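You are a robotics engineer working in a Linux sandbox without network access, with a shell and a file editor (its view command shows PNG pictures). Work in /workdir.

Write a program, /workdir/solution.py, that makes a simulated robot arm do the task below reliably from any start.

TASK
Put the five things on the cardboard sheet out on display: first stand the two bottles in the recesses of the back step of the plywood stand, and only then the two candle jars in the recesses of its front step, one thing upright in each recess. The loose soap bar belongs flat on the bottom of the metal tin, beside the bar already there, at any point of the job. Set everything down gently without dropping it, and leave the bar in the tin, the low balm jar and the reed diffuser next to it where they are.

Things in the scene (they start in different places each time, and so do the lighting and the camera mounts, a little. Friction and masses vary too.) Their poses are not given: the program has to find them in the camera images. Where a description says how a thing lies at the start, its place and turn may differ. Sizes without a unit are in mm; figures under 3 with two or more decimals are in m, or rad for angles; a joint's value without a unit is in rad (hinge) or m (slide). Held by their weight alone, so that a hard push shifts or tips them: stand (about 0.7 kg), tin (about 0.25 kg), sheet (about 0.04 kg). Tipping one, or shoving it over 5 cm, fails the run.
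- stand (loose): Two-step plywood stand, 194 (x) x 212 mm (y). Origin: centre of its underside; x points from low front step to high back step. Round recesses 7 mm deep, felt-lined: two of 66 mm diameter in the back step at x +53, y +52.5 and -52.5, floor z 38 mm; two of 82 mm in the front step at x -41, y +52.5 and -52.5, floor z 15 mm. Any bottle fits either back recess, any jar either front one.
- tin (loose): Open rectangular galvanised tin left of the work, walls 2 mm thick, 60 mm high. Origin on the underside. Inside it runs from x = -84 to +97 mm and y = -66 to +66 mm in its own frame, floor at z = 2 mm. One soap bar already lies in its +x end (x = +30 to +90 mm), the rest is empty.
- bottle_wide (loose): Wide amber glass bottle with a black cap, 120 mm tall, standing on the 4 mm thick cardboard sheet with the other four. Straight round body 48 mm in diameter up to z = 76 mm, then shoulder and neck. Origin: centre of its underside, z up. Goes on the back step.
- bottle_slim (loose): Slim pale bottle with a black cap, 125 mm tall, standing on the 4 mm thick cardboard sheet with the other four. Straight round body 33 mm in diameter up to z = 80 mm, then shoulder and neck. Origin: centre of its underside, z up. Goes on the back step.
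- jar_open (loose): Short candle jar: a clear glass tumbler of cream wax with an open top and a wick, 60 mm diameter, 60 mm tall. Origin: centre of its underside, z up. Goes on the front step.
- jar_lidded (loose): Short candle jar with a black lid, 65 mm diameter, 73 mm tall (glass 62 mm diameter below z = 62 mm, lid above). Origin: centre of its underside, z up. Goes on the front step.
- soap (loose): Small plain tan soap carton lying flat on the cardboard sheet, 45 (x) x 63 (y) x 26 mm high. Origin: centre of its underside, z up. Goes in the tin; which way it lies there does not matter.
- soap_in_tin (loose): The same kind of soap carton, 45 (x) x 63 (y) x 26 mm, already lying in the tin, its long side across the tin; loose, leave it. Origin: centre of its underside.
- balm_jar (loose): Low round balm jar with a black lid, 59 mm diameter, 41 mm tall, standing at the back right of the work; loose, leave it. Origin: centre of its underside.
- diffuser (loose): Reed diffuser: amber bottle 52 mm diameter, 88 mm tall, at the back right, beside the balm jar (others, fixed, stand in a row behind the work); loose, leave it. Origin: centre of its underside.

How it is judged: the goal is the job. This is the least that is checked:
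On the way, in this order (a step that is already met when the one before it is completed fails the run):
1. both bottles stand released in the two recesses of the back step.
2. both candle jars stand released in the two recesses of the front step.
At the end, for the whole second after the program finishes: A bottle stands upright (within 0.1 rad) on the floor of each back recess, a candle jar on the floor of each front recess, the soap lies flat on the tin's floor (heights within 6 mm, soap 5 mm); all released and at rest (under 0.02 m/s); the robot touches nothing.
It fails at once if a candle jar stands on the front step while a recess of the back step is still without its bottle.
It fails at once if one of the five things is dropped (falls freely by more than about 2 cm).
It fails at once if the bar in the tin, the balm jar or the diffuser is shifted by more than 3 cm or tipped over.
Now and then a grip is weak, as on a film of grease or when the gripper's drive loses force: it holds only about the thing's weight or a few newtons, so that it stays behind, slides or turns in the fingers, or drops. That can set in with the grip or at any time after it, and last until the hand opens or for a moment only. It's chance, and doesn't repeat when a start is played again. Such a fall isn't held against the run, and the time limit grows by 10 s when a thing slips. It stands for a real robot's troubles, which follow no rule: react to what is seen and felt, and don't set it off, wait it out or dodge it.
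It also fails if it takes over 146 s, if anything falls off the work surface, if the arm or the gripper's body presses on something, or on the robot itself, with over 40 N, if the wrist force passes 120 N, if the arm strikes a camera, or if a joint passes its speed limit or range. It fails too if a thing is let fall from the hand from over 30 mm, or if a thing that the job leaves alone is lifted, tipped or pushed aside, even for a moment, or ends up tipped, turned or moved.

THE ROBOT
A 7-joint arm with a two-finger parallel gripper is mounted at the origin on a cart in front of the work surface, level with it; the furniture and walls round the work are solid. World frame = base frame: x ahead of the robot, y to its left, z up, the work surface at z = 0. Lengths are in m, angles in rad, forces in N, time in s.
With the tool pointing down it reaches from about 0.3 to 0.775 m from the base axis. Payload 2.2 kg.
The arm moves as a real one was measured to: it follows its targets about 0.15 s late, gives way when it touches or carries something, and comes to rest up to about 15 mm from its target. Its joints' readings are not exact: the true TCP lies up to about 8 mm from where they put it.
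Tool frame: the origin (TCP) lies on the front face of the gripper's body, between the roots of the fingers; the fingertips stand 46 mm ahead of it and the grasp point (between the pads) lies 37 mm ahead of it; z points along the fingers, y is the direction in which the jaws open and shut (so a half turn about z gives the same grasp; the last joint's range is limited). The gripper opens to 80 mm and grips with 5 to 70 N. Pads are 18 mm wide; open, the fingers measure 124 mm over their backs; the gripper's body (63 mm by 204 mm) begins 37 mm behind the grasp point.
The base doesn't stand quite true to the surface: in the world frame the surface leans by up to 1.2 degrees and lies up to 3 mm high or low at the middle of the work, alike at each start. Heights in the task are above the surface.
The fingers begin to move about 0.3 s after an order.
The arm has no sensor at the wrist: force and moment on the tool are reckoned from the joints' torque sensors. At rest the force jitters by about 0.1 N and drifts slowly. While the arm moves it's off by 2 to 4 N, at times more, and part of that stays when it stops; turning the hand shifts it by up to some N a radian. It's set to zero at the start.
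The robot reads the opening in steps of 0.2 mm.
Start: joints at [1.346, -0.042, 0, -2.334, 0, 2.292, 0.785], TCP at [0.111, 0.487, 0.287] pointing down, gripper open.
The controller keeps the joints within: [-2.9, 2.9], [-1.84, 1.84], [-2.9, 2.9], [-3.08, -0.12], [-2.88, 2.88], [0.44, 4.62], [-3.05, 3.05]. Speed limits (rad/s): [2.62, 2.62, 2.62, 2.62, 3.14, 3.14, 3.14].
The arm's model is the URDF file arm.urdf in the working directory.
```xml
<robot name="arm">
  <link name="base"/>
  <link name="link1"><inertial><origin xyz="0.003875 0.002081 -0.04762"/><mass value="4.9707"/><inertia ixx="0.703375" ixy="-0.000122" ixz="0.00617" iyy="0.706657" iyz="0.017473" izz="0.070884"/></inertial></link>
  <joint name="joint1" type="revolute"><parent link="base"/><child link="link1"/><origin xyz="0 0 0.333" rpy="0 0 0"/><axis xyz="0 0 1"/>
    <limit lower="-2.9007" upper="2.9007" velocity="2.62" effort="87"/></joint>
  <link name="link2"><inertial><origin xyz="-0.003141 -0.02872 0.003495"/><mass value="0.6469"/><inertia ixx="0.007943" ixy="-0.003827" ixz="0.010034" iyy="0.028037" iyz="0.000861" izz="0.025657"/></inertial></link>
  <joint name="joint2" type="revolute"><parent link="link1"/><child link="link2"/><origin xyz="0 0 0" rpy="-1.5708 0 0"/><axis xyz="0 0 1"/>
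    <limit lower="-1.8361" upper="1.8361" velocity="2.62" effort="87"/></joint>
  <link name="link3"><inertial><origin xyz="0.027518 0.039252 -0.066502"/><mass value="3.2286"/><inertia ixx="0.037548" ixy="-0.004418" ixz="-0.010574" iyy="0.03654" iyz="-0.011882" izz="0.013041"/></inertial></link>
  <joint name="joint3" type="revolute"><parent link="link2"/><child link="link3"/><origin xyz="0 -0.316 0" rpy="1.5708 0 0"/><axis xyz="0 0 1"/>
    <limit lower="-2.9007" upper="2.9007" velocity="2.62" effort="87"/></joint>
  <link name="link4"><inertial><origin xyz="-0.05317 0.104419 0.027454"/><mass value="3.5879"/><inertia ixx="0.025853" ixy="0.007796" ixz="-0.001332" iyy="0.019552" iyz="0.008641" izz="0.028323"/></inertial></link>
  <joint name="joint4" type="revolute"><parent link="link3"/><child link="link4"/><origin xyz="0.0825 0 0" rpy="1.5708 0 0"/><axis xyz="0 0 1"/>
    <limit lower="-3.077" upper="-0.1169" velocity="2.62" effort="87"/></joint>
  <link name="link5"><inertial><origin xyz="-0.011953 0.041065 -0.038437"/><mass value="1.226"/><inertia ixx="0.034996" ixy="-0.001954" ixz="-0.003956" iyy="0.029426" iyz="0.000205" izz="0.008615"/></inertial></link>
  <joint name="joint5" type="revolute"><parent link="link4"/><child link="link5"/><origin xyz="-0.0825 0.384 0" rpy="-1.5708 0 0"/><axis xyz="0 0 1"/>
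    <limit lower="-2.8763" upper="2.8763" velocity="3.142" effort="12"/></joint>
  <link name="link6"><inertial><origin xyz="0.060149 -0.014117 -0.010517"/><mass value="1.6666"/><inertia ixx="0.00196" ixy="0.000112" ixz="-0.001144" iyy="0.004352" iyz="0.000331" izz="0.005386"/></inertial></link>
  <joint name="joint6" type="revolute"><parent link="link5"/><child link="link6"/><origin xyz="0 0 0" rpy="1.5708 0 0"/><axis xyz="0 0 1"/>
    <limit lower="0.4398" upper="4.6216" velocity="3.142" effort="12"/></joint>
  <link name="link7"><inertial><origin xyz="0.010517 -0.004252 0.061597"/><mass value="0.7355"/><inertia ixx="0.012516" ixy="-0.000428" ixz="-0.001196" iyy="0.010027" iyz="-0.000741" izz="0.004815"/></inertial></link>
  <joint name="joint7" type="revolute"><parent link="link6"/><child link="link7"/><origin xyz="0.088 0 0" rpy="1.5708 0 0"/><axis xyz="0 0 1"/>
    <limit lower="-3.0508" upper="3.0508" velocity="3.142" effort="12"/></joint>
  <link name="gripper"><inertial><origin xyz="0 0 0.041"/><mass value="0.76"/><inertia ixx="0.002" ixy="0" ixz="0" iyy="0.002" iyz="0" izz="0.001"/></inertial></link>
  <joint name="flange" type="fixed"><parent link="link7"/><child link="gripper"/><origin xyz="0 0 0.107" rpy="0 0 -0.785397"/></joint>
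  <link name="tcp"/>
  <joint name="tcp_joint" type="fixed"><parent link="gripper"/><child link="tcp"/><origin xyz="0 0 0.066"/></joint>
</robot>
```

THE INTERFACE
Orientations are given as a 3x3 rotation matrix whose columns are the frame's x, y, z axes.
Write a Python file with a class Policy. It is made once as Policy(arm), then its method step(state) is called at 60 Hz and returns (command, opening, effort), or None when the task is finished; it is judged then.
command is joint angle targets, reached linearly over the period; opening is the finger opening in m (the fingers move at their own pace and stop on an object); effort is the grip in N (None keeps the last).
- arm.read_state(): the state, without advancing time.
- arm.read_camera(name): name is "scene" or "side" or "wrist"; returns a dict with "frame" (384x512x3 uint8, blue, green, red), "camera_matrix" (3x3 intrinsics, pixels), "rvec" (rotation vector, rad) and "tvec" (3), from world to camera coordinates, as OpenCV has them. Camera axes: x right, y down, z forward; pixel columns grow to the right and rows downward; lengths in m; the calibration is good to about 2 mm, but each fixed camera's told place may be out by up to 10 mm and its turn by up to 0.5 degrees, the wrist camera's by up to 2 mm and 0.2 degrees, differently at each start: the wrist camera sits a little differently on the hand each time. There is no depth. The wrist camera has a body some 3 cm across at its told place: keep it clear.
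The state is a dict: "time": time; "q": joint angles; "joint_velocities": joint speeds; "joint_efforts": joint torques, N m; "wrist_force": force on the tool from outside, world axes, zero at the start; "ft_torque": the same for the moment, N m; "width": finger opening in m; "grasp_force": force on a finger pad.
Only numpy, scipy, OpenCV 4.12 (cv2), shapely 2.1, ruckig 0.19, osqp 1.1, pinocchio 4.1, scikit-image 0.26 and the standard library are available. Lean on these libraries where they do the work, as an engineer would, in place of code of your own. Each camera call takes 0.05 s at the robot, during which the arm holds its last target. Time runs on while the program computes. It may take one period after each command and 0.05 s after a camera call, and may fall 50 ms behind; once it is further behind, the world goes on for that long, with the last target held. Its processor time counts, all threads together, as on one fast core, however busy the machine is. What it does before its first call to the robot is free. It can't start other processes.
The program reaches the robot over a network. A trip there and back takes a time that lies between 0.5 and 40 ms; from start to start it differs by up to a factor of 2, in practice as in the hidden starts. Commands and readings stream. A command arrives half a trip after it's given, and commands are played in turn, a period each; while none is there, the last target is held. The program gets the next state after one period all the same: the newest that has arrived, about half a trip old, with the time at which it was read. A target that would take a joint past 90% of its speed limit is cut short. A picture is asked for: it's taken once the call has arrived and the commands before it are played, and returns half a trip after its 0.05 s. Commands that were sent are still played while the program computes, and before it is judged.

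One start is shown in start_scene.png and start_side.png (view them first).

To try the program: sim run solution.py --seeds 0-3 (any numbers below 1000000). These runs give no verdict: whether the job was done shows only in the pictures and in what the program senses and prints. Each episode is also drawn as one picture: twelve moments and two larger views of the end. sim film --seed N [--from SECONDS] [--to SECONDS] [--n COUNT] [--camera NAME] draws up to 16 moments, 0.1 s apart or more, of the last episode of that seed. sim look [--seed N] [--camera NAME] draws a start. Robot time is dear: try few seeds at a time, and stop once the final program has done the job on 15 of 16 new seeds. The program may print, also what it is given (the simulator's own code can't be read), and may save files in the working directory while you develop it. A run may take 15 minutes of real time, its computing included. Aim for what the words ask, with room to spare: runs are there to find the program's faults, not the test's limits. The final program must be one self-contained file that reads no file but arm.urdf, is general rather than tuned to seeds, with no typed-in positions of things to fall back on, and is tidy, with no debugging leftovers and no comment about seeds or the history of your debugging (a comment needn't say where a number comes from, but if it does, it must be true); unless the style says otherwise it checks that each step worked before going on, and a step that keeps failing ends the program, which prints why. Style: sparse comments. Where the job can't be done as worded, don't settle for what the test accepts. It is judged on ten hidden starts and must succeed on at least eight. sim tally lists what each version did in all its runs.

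View /workdir/start_scene.png

View /workdir/start_side.png

```bash
cd /workdir; ls -la; sim --help; sim run --help; sim look --help; sim film --help; nproc; python3 -V; python3 -c "import matplotlib; print('mpl')"
```

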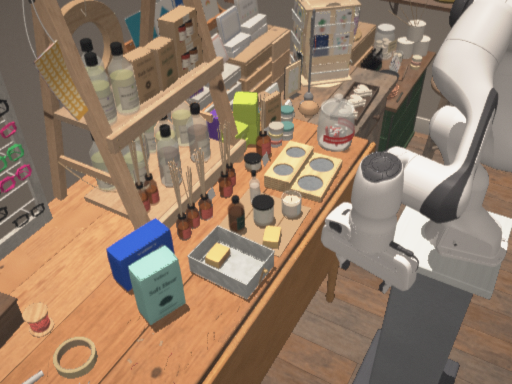

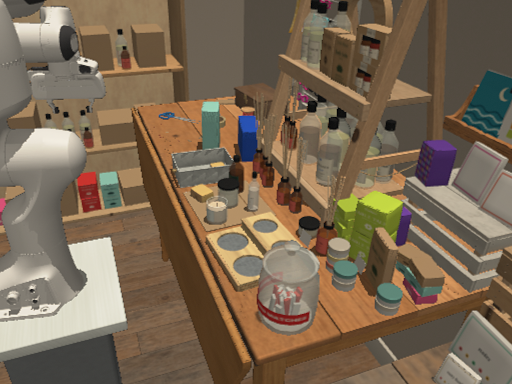

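```text
total 604
drwxr-xr-x  3 agent agent   4096 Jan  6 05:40 .
drwxr-xr-x 23 root  root    4096 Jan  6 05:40 ..
-rw-r--r--  1 agent agent   3567 Jan  1  1970 arm.urdf
drwxr-xr-x  2 agent agent   4096 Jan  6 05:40 pics
-rw-r--r--  1 agent agent 313742 Jan  1  1970 start_scene.png
-rw-r--r--  1 agent agent 285119 Jan  1  1970 start_side.png
usage: sim [-h] {run,look,film,tally} ...

positional arguments:
  {run,look,film,tally}

options:
  -h, --help            show this help message and exit
usage: sim run [-h] [--seeds SEEDS] [--film] program

positional arguments:
  program

options:
  -h, --help     show this help message and exit
  --seeds SEEDS
  --film
usage: sim look [-h] [--seed SEED] [--camera CAMERA]

options:
  -h, --help       show this help message and exit
  --seed SEED
  --camera CAMERA
usage: sim film [-h] [--seed SEED] [--from START] [--to STOP] [--n N]
                [--camera CAMERA]

options:
  -h, --help       show this help message and exit
  --seed SEED
  --from START
  --to STOP
  --n N
  --camera CAMERA
4
Python 3.13.15
Traceback (most recent call last):
  File "<string>", line 1, in <module>
    import matplotlib; print('mpl')
    ^^^^^^^^^^^^^^^^^
ModuleNotFoundError: No module named 'matplotlib'
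```

```bash
cd /workdir; for s in 0 1 2; do sim look --seed $s; done; sim look --seed 0 --camera wrist; ls pics; sim tally
```

```text
picture: /workdir/pics/look_1.png
picture: /workdir/pics/look_2.png
picture: /workdir/pics/look_3.png
picture: /workdir/pics/look_4.png
look_1.png
look_2.png
look_3.png
look_4.png
no runs yet
```

```bash
cd /workdir; python3 -c "
import cv2
for i in range(1,5): print(cv2.imread(f'pics/look_{i}.png').shape)
a=cv2.imread('start_scene.png');b=cv2.imread('start_side.png')
import numpy as np
cv2.imwrite('/tmp/z.png',np.vstack([cv2.resize(a[100:320,130:380],None,fx=4,fy=4,interpolation=cv2.INTER_CUBIC),cv2.resize(b[110:330,150:400],None,fx=4,fy=4,interpolation=cv2.INTER_CUBIC)]))"
```

View /workdir/pics/look_1.png

View /workdir/pics/look_2.png

View /workdir/pics/look_4.png

View /tmp/z.png

```text
(384, 512, 3)
(384, 512, 3)
(384, 512, 3)
(384, 512, 3)
```

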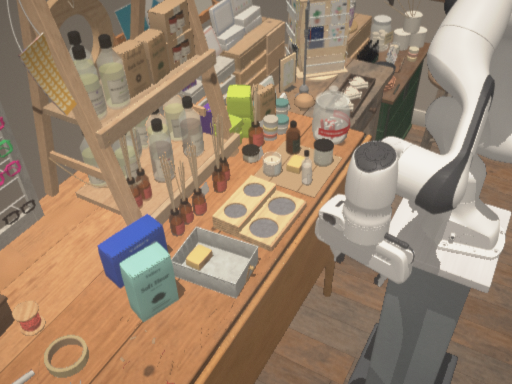

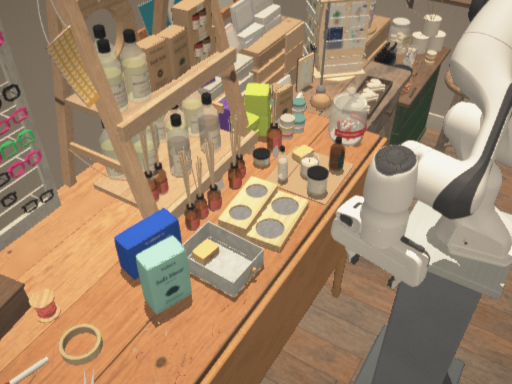

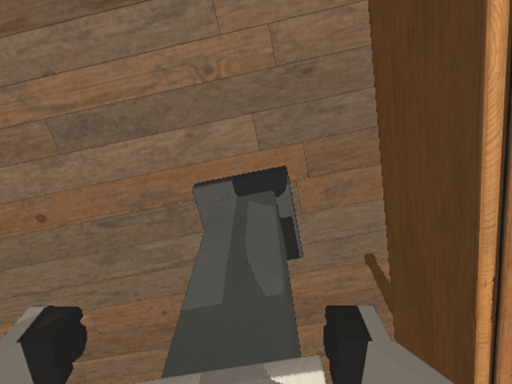

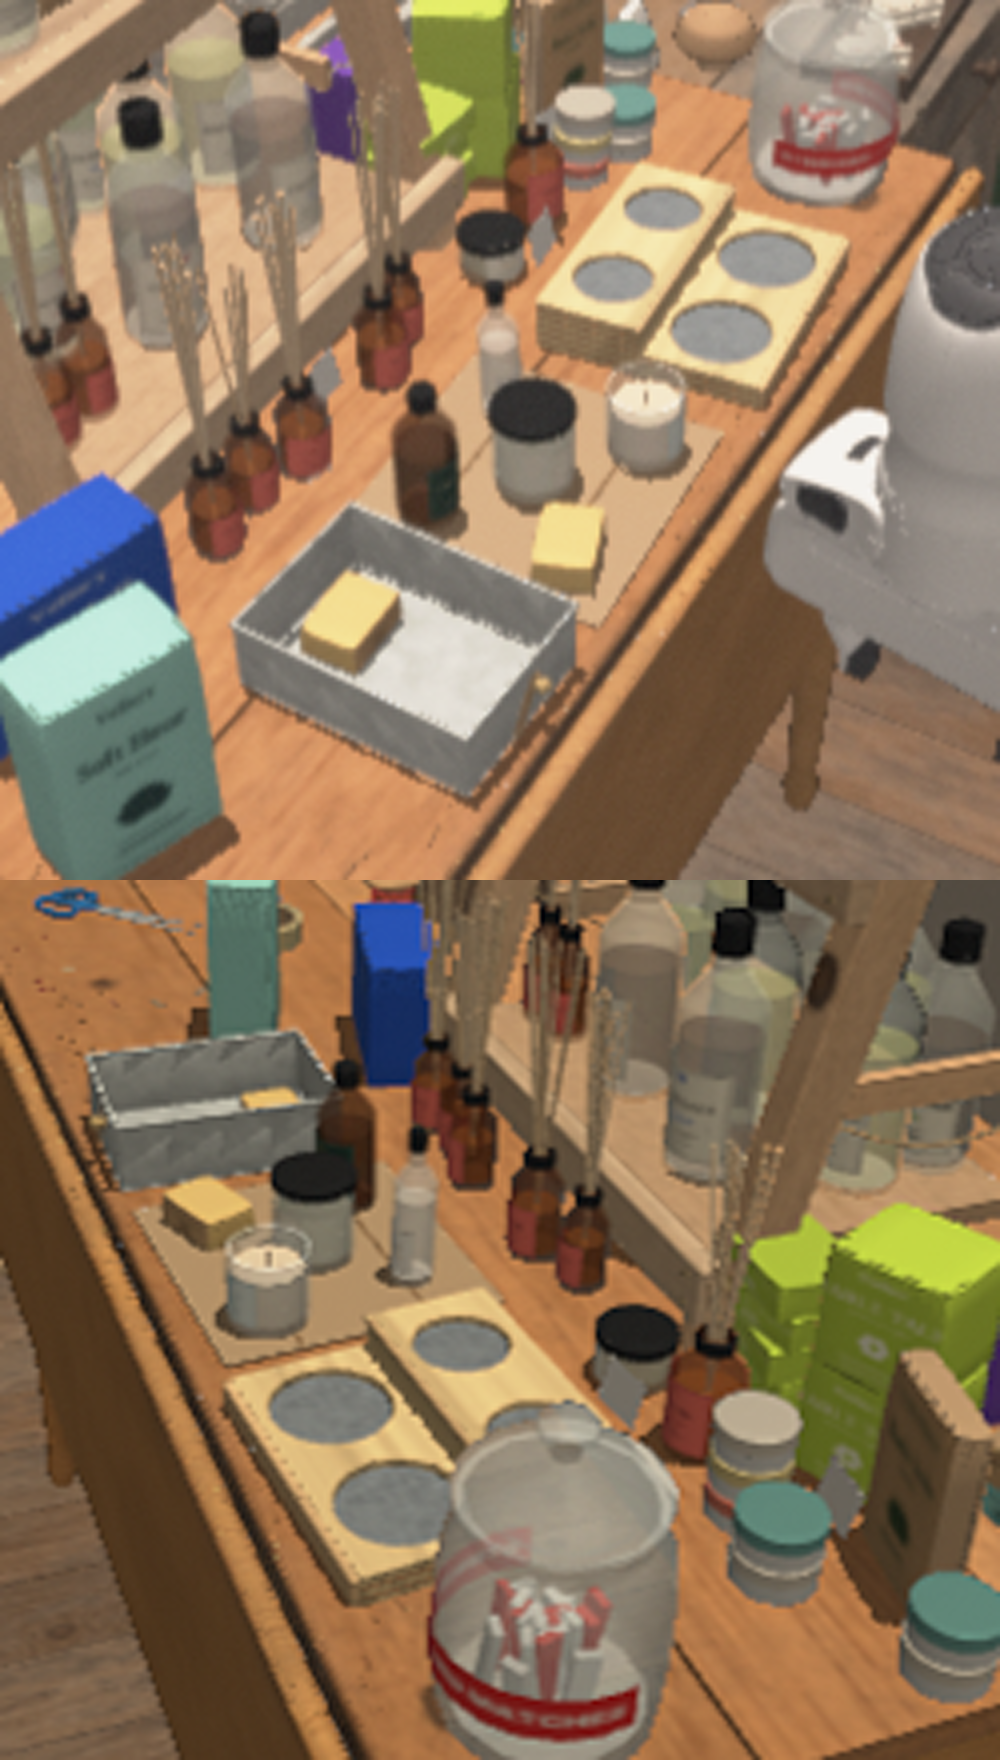

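```bash
cd /workdir; cat > dev/u.py <<'E'
import numpy as np, cv2, pickle, glob
def cam(o):
    R=cv2.Rodrigues(np.array(o['rvec'],float))[0]; t=np.ravel(o['tvec']); K=np.array(o['camera_matrix'])
    return K,R,t
def proj(o,P):
    K,R,t=cam(o); p=(np.atleast_2d(P)@R.T+t)@K.T; return p[:,:2]/p[:,2:]
def ray(o,uv):
    K,R,t=cam(o); d=R.T@np.linalg.solve(K,[uv[0],uv[1],1]); return -R.T@t,d/np.linalg.norm(d)
def onz(o,uv,z):
    c,d=ray(o,uv); return c+d*(z-c[2])/d[2]
def tri(obs):
    A=0;b=0
    for o,uv in obs:
        c,d=ray(o,uv);M=np.eye(3)-np.outer(d,d);A=A+M;b=b+M@c
    return np.linalg.solve(A,b)
def ortho(o,z=0,x=(0.2,0.9),y=(-0.6,0.6),res=0.001,grid=True):
    X,Y=np.meshgrid(np.arange(x[1],x[0],-res),np.arange(y[1],y[0],-res),indexing='ij')
    uv=proj(o,np.stack([X,Y,X*0+z],-1).reshape(-1,3)).reshape(*X.shape,2).astype('f4')
    im=cv2.remap(o['frame'],uv[...,0],uv[...,1],cv2.INTER_CUBIC)
    if grid:
        for gx in np.arange(np.ceil(x[0]*10)/10,x[1],0.1):
            r=int((x[1]-gx)/res); cv2.line(im,(0,r),(im.shape[1],r),(0,255,0),1); cv2.putText(im,f'{gx:.1f}',(0,r),0,0.5,(255,255,255))
        for gy in np.arange(np.ceil(y[0]*10)/10,y[1],0.1):
            c=int((y[1]-gy)/res); cv2.line(im,(c,0),(c,im.shape[0]),(0,255,0),1); cv2.putText(im,f'{gy:.1f}',(c,12),0,0.5,(255,255,255))
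    return im
E
python3 -c "
import sys; sys.path.insert(0,'dev')
from u import *
fs=sorted(glob.glob('data/c0*'))
d=pickle.load(open(fs[0],'rb'))
cv2.imwrite('/tmp/z.png',np.vstack([ortho(d['scene']),ortho(d['side'])]))
cv2.imwrite('/tmp/a.png',cv2.resize(d['scene']['frame'],None,fx=3,fy=3,interpolation=cv2.INTER_CUBIC))
cv2.imwrite('/tmp/b.png',cv2.resize(d['side']['frame'],None,fx=3,fy=3,interpolation=cv2.INTER_CUBIC))
"
```

View /tmp/z.png

View /tmp/a.png

View /tmp/b.png

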